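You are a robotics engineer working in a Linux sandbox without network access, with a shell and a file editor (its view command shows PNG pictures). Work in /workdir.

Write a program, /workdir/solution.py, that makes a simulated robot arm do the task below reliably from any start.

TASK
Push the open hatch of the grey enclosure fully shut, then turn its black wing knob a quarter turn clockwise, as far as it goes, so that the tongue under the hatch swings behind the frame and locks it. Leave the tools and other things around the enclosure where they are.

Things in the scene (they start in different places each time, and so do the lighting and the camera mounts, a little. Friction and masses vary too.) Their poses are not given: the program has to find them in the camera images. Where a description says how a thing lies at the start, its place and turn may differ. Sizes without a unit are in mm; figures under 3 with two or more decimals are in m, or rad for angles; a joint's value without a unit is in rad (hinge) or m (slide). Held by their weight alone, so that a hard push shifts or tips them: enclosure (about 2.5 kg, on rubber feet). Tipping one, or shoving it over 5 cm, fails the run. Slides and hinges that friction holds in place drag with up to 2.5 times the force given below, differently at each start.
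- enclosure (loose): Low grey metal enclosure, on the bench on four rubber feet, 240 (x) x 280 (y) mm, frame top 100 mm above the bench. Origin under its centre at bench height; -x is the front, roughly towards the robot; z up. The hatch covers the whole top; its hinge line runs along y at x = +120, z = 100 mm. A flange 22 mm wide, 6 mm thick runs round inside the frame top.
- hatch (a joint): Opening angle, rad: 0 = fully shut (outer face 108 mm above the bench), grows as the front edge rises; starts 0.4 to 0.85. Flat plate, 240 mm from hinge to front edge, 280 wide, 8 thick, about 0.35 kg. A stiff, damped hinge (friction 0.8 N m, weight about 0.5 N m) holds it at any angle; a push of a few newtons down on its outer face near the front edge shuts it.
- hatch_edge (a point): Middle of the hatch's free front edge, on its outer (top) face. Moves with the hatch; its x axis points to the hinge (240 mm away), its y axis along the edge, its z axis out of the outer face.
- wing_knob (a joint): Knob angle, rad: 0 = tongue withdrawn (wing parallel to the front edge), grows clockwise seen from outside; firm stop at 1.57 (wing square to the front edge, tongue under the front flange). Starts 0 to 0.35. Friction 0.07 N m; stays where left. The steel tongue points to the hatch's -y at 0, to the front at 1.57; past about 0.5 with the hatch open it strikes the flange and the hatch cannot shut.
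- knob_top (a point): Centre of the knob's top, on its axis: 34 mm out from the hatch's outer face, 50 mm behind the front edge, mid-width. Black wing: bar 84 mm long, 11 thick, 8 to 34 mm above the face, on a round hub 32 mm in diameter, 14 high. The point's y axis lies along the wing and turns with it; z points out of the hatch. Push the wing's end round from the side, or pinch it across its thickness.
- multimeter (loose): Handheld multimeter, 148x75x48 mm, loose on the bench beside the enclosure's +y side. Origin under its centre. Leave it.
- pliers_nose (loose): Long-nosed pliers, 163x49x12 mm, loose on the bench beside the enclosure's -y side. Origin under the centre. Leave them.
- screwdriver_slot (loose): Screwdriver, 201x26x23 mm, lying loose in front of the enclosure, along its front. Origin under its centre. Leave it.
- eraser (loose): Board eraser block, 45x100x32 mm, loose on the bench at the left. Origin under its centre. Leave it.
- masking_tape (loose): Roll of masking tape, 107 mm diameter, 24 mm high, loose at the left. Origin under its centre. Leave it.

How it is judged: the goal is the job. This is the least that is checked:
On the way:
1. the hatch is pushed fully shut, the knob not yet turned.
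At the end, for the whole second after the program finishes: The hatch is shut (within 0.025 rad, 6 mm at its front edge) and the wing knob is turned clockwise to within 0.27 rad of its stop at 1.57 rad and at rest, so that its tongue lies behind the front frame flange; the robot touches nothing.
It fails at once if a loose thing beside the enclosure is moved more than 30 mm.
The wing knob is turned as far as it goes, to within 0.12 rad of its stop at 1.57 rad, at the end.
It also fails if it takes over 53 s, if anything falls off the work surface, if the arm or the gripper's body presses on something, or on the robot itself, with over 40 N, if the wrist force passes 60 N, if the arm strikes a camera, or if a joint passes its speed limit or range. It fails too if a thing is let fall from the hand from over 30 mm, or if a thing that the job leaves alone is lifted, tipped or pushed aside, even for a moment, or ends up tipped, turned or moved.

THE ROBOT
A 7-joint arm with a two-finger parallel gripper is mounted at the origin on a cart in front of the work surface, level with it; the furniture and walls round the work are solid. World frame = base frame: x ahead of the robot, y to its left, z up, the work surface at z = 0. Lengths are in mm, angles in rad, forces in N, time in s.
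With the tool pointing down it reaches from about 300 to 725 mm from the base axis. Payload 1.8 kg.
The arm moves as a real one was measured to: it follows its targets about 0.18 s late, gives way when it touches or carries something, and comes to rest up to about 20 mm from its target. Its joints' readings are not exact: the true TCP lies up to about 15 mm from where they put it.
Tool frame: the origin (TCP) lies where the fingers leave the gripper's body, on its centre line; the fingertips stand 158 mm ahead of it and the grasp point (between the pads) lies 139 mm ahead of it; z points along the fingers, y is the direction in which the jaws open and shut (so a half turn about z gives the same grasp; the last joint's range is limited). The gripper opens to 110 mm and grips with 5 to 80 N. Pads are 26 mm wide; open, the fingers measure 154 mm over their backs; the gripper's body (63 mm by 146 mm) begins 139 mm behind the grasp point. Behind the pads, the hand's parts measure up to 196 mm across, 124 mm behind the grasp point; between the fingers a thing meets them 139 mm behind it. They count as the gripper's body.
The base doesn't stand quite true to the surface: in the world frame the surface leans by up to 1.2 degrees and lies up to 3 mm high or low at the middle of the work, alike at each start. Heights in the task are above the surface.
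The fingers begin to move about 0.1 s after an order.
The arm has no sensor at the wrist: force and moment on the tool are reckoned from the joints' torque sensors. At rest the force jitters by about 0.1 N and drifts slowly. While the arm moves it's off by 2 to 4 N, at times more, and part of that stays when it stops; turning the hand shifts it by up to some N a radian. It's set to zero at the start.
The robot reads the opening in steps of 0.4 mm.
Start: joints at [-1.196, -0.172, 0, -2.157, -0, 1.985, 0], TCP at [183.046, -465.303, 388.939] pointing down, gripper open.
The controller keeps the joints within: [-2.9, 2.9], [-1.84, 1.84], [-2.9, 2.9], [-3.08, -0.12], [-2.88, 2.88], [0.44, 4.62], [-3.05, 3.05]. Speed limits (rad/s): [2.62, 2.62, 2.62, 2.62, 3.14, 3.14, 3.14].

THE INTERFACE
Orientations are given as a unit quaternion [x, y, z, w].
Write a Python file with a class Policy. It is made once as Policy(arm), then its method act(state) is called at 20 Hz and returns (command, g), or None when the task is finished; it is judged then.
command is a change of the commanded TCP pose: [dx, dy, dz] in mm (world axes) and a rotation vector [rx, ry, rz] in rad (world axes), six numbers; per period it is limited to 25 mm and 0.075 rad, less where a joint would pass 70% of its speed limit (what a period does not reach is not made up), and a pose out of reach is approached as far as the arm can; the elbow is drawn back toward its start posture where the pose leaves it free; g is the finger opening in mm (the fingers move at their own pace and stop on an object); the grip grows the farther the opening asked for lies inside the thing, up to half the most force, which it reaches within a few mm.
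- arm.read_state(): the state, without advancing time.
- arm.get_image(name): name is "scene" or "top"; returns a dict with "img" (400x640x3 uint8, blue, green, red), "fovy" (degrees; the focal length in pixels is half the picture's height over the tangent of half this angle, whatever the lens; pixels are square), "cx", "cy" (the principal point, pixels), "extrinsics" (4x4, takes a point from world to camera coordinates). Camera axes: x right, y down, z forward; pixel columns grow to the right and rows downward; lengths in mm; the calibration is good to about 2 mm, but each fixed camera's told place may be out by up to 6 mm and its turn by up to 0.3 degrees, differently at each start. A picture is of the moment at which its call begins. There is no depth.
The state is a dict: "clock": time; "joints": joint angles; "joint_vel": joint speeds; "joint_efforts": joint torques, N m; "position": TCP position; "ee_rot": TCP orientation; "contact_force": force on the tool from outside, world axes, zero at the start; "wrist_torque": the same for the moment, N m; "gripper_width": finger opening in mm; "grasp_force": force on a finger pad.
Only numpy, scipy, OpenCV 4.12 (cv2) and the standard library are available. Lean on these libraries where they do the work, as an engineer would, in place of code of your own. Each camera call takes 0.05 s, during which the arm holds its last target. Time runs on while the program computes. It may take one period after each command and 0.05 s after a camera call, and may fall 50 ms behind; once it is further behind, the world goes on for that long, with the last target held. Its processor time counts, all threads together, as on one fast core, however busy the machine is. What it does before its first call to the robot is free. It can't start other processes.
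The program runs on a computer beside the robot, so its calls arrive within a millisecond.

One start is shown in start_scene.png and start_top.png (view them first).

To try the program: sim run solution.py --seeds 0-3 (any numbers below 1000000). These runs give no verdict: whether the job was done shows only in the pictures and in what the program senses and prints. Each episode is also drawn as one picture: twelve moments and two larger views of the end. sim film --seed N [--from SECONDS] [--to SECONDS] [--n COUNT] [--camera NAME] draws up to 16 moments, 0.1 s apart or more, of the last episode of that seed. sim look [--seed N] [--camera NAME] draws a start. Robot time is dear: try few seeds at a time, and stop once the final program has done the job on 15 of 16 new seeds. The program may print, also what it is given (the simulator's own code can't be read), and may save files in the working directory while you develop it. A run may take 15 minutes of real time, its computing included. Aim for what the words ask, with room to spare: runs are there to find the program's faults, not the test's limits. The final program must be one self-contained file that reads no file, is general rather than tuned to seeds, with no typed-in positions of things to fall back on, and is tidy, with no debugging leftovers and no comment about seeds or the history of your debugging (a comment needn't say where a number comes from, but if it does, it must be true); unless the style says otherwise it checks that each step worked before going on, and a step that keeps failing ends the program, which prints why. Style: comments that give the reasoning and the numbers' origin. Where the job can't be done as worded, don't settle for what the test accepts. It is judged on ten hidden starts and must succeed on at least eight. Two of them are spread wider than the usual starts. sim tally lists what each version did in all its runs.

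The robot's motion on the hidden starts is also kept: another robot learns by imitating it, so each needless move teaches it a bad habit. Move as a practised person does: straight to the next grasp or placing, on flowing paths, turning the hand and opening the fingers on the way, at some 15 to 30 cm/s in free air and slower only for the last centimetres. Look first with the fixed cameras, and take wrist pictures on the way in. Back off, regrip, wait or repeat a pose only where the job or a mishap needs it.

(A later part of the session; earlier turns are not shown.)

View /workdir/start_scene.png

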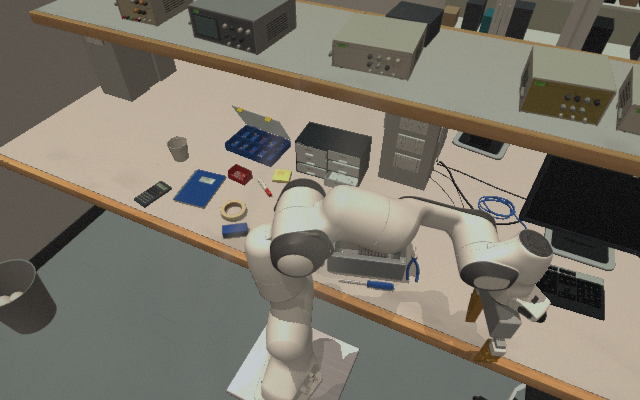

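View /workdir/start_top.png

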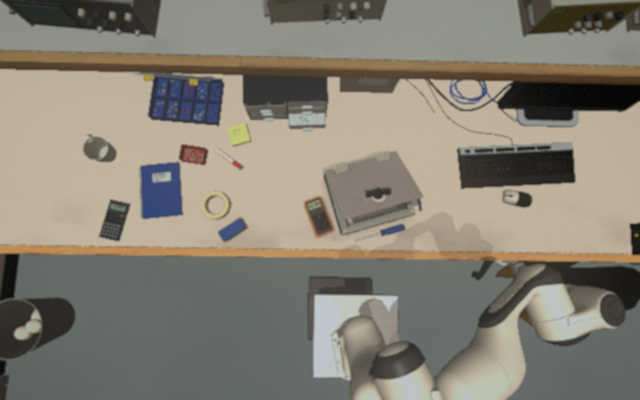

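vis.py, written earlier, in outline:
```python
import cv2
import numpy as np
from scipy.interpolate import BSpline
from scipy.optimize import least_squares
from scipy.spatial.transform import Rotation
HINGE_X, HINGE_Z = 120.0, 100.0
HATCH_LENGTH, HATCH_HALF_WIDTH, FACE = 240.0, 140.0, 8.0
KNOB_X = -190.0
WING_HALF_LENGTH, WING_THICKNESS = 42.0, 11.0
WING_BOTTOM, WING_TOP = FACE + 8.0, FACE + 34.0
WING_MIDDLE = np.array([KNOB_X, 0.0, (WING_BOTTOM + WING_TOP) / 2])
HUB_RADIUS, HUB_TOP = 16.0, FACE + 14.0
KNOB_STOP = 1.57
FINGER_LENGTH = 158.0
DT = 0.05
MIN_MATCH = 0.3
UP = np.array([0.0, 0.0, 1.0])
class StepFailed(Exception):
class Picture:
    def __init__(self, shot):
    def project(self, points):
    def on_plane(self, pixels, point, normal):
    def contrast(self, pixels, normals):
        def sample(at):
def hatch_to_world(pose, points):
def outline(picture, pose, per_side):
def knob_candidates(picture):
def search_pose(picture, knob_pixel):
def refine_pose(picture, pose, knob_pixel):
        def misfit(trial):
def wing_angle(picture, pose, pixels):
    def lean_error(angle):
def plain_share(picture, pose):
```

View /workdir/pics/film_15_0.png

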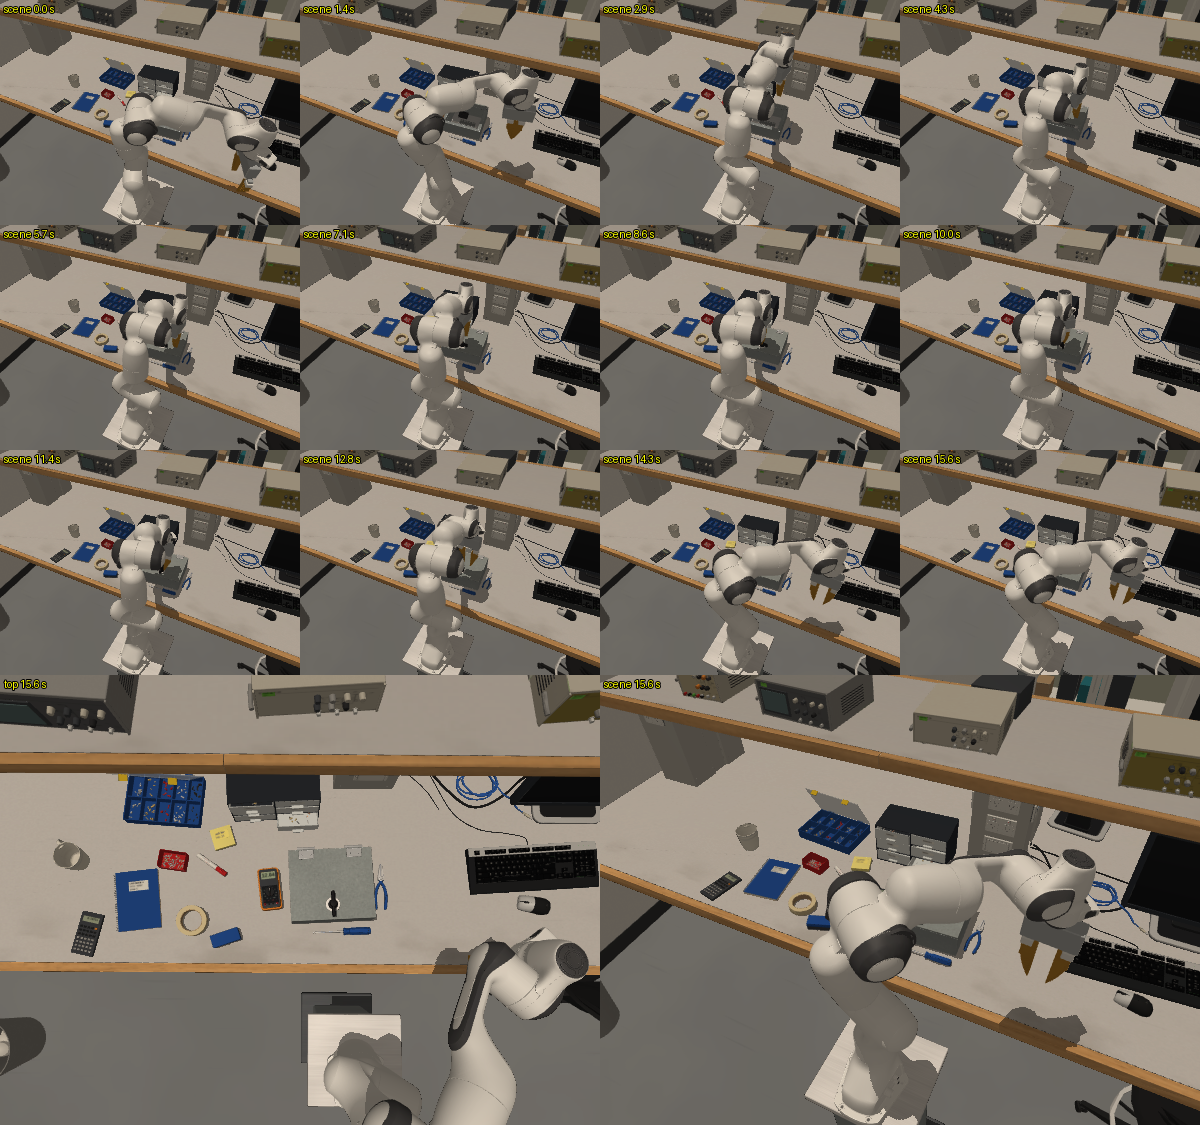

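```bash
cd /workdir; cat > end.py <<'E'
import pickle,sys
from vis import *
T=[]
for i in sys.argv[1:]:
    d=pickle.load(open(f'd/r{i}.pkl','rb'));P=Picture(d['end']);p0=d['pose']*[1,1,1,0]
    # rectified views in the start pose's frame: hatch face plane, wing plane
    xs,ys=np.meshgrid(np.arange(70,-330,-1.),np.arange(240,-240,-1.),indexing='ij')
    px=P.project(hatch_to_world(p0,np.stack([xs,ys,0*xs+8],-1))).astype(np.float32)
    im=cv2.remap(d['end']['img'],px,None,cv2.INTER_CUBIC)
    for c in ((100,70),(380,70),(100,310),(380,310),(240,70),(240,310)): cv2.circle(im,c,2,(0,0,255),-1)
    g=im[200:312,200:280].max(2).astype(float);m=(g<.5*np.median(g)).astype(np.uint8)
    n,lab,st,_=cv2.connectedComponentsWithStats(m);M=cv2.moments((lab==1+st[1:,4].argmax()).astype(np.uint8))
    print(i,'wing angle in start frame %.2f'%((.5*np.arctan2(2*M['mu11'],M['mu20']-M['mu02']))%np.pi))
    cv2.putText(im,i,(5,20),0,.7,(0,0,0),2);T.append(im)
while len(T)%4:T.append(0*T[0])
cv2.imwrite('a.png',np.vstack([np.hstack(T[i:i+4]) for i in range(0,len(T),4)]))
E
python3 end.py 0; python3 -c "
import pickle
for l in pickle.load(open('d/r0.pkl','rb'))['log']:
  if l['clock']>10.3 and l['clock']<11.6 or round(l['clock']*20)%5==0: print('%.2f %s %.3f q7 %.3f v %.2f'%(l['clock'],l['ph'],l['joint_efforts'][6],l['joints'][6],l['joint_vel'][6]))"
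```

View /workdir/a.png

```text
0 wing angle in start frame 1.58
0.00 go -0.030 q7 0.000 v 0.00
0.25 go -0.550 q7 -0.009 v -0.19
0.50 go -0.618 q7 -0.118 v -0.76
0.75 go -0.382 q7 -0.331 v -0.89
1.00 go -0.260 q7 -0.555 v -0.92
1.25 go -0.146 q7 -0.784 v -0.91
1.50 go 0.032 q7 -1.002 v -0.83
1.75 go 0.107 q7 -1.187 v -0.65
2.00 go 0.296 q7 -1.327 v -0.47
2.25 go 0.361 q7 -1.418 v -0.26
2.50 go 0.362 q7 -1.452 v -0.01
2.75 go 0.971 q7 -1.452 v 0.00
3.00 go 0.659 q7 -1.452 v -0.00
3.25 push 0.320 q7 -1.452 v -0.01
3.50 push 0.310 q7 -1.456 v -0.01
3.75 push 0.339 q7 -1.462 v -0.03
4.00 push 0.311 q7 -1.467 v -0.01
4.25 push 0.302 q7 -1.467 v 0.00
4.50 push 0.367 q7 -1.469 v -0.01
4.75 press 0.353 q7 -1.470 v -0.00
5.00 press 0.356 q7 -1.470 v -0.00
5.25 press 0.419 q7 -1.470 v 0.00
5.50 press 0.440 q7 -1.470 v -0.00
5.75 press 0.449 q7 -1.470 v 0.00
6.00 hop 0.392 q7 -1.470 v 0.00
6.25 hop 0.344 q7 -1.470 v 0.00
6.50 hop 0.417 q7 -1.471 v 0.00
6.75 hop 1.325 q7 -1.470 v 0.06
7.00 hop 1.257 q7 -1.396 v 0.42
7.25 hop 1.182 q7 -1.320 v 0.12
7.50 settle 0.877 q7 -1.314 v 0.00
7.75 settle 0.673 q7 -1.314 v -0.00
8.00 pinch 0.723 q7 -1.314 v 0.00
8.25 pinch 0.750 q7 -1.314 v 0.00
8.50 pinch 0.749 q7 -1.314 v -0.00
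8.75 pinch 0.751 q7 -1.314 v -0.00
9.00 turn 1.246 q7 -1.314 v 0.03
9.25 turn 1.556 q7 -1.202 v 0.88
9.50 turn 1.404 q7 -0.948 v 1.08
9.75 turn 1.396 q7 -0.676 v 1.10
10.00 turn 1.353 q7 -0.403 v 1.10
10.25 turn 1.095 q7 -0.148 v 0.85
10.35 turn 1.095 q7 -0.072 v 0.68
10.40 turn 1.059 q7 -0.040 v 0.60
10.45 turn 1.063 q7 -0.012 v 0.53
10.50 turn 1.075 q7 0.013 v 0.47
10.55 turn 1.103 q7 0.035 v 0.43
10.60 turn 1.040 q7 0.056 v 0.40
10.65 turn 1.051 q7 0.076 v 0.38
10.70 turn 1.227 q7 0.093 v 0.31
10.75 turn 1.449 q7 0.108 v 0.30
10.80 turn 1.519 q7 0.123 v 0.29
10.85 turn 1.625 q7 0.138 v 0.29
10.90 turn 1.575 q7 0.151 v 0.24
10.95 turn 1.631 q7 0.161 v 0.15
11.00 turn 1.579 q7 0.167 v 0.11
11.05 turn 1.611 q7 0.172 v 0.07
11.10 open 1.633 q7 0.175 v 0.05
11.15 open 1.652 q7 0.177 v 0.04
11.20 open 1.637 q7 0.178 v 0.03
11.25 open 0.874 q7 0.187 v 0.25
11.30 open 0.826 q7 0.198 v 0.20
11.35 open 0.883 q7 0.207 v 0.15
11.40 open 0.836 q7 0.214 v 0.11
11.45 open 0.780 q7 0.218 v 0.07
11.50 open 0.798 q7 0.221 v 0.04
11.55 open 0.833 q7 0.222 v 0.02
11.75 up 0.766 q7 0.223 v 0.00
12.00 up 0.740 q7 0.223 v 0.00
12.25 up 0.846 q7 0.223 v 0.00
```

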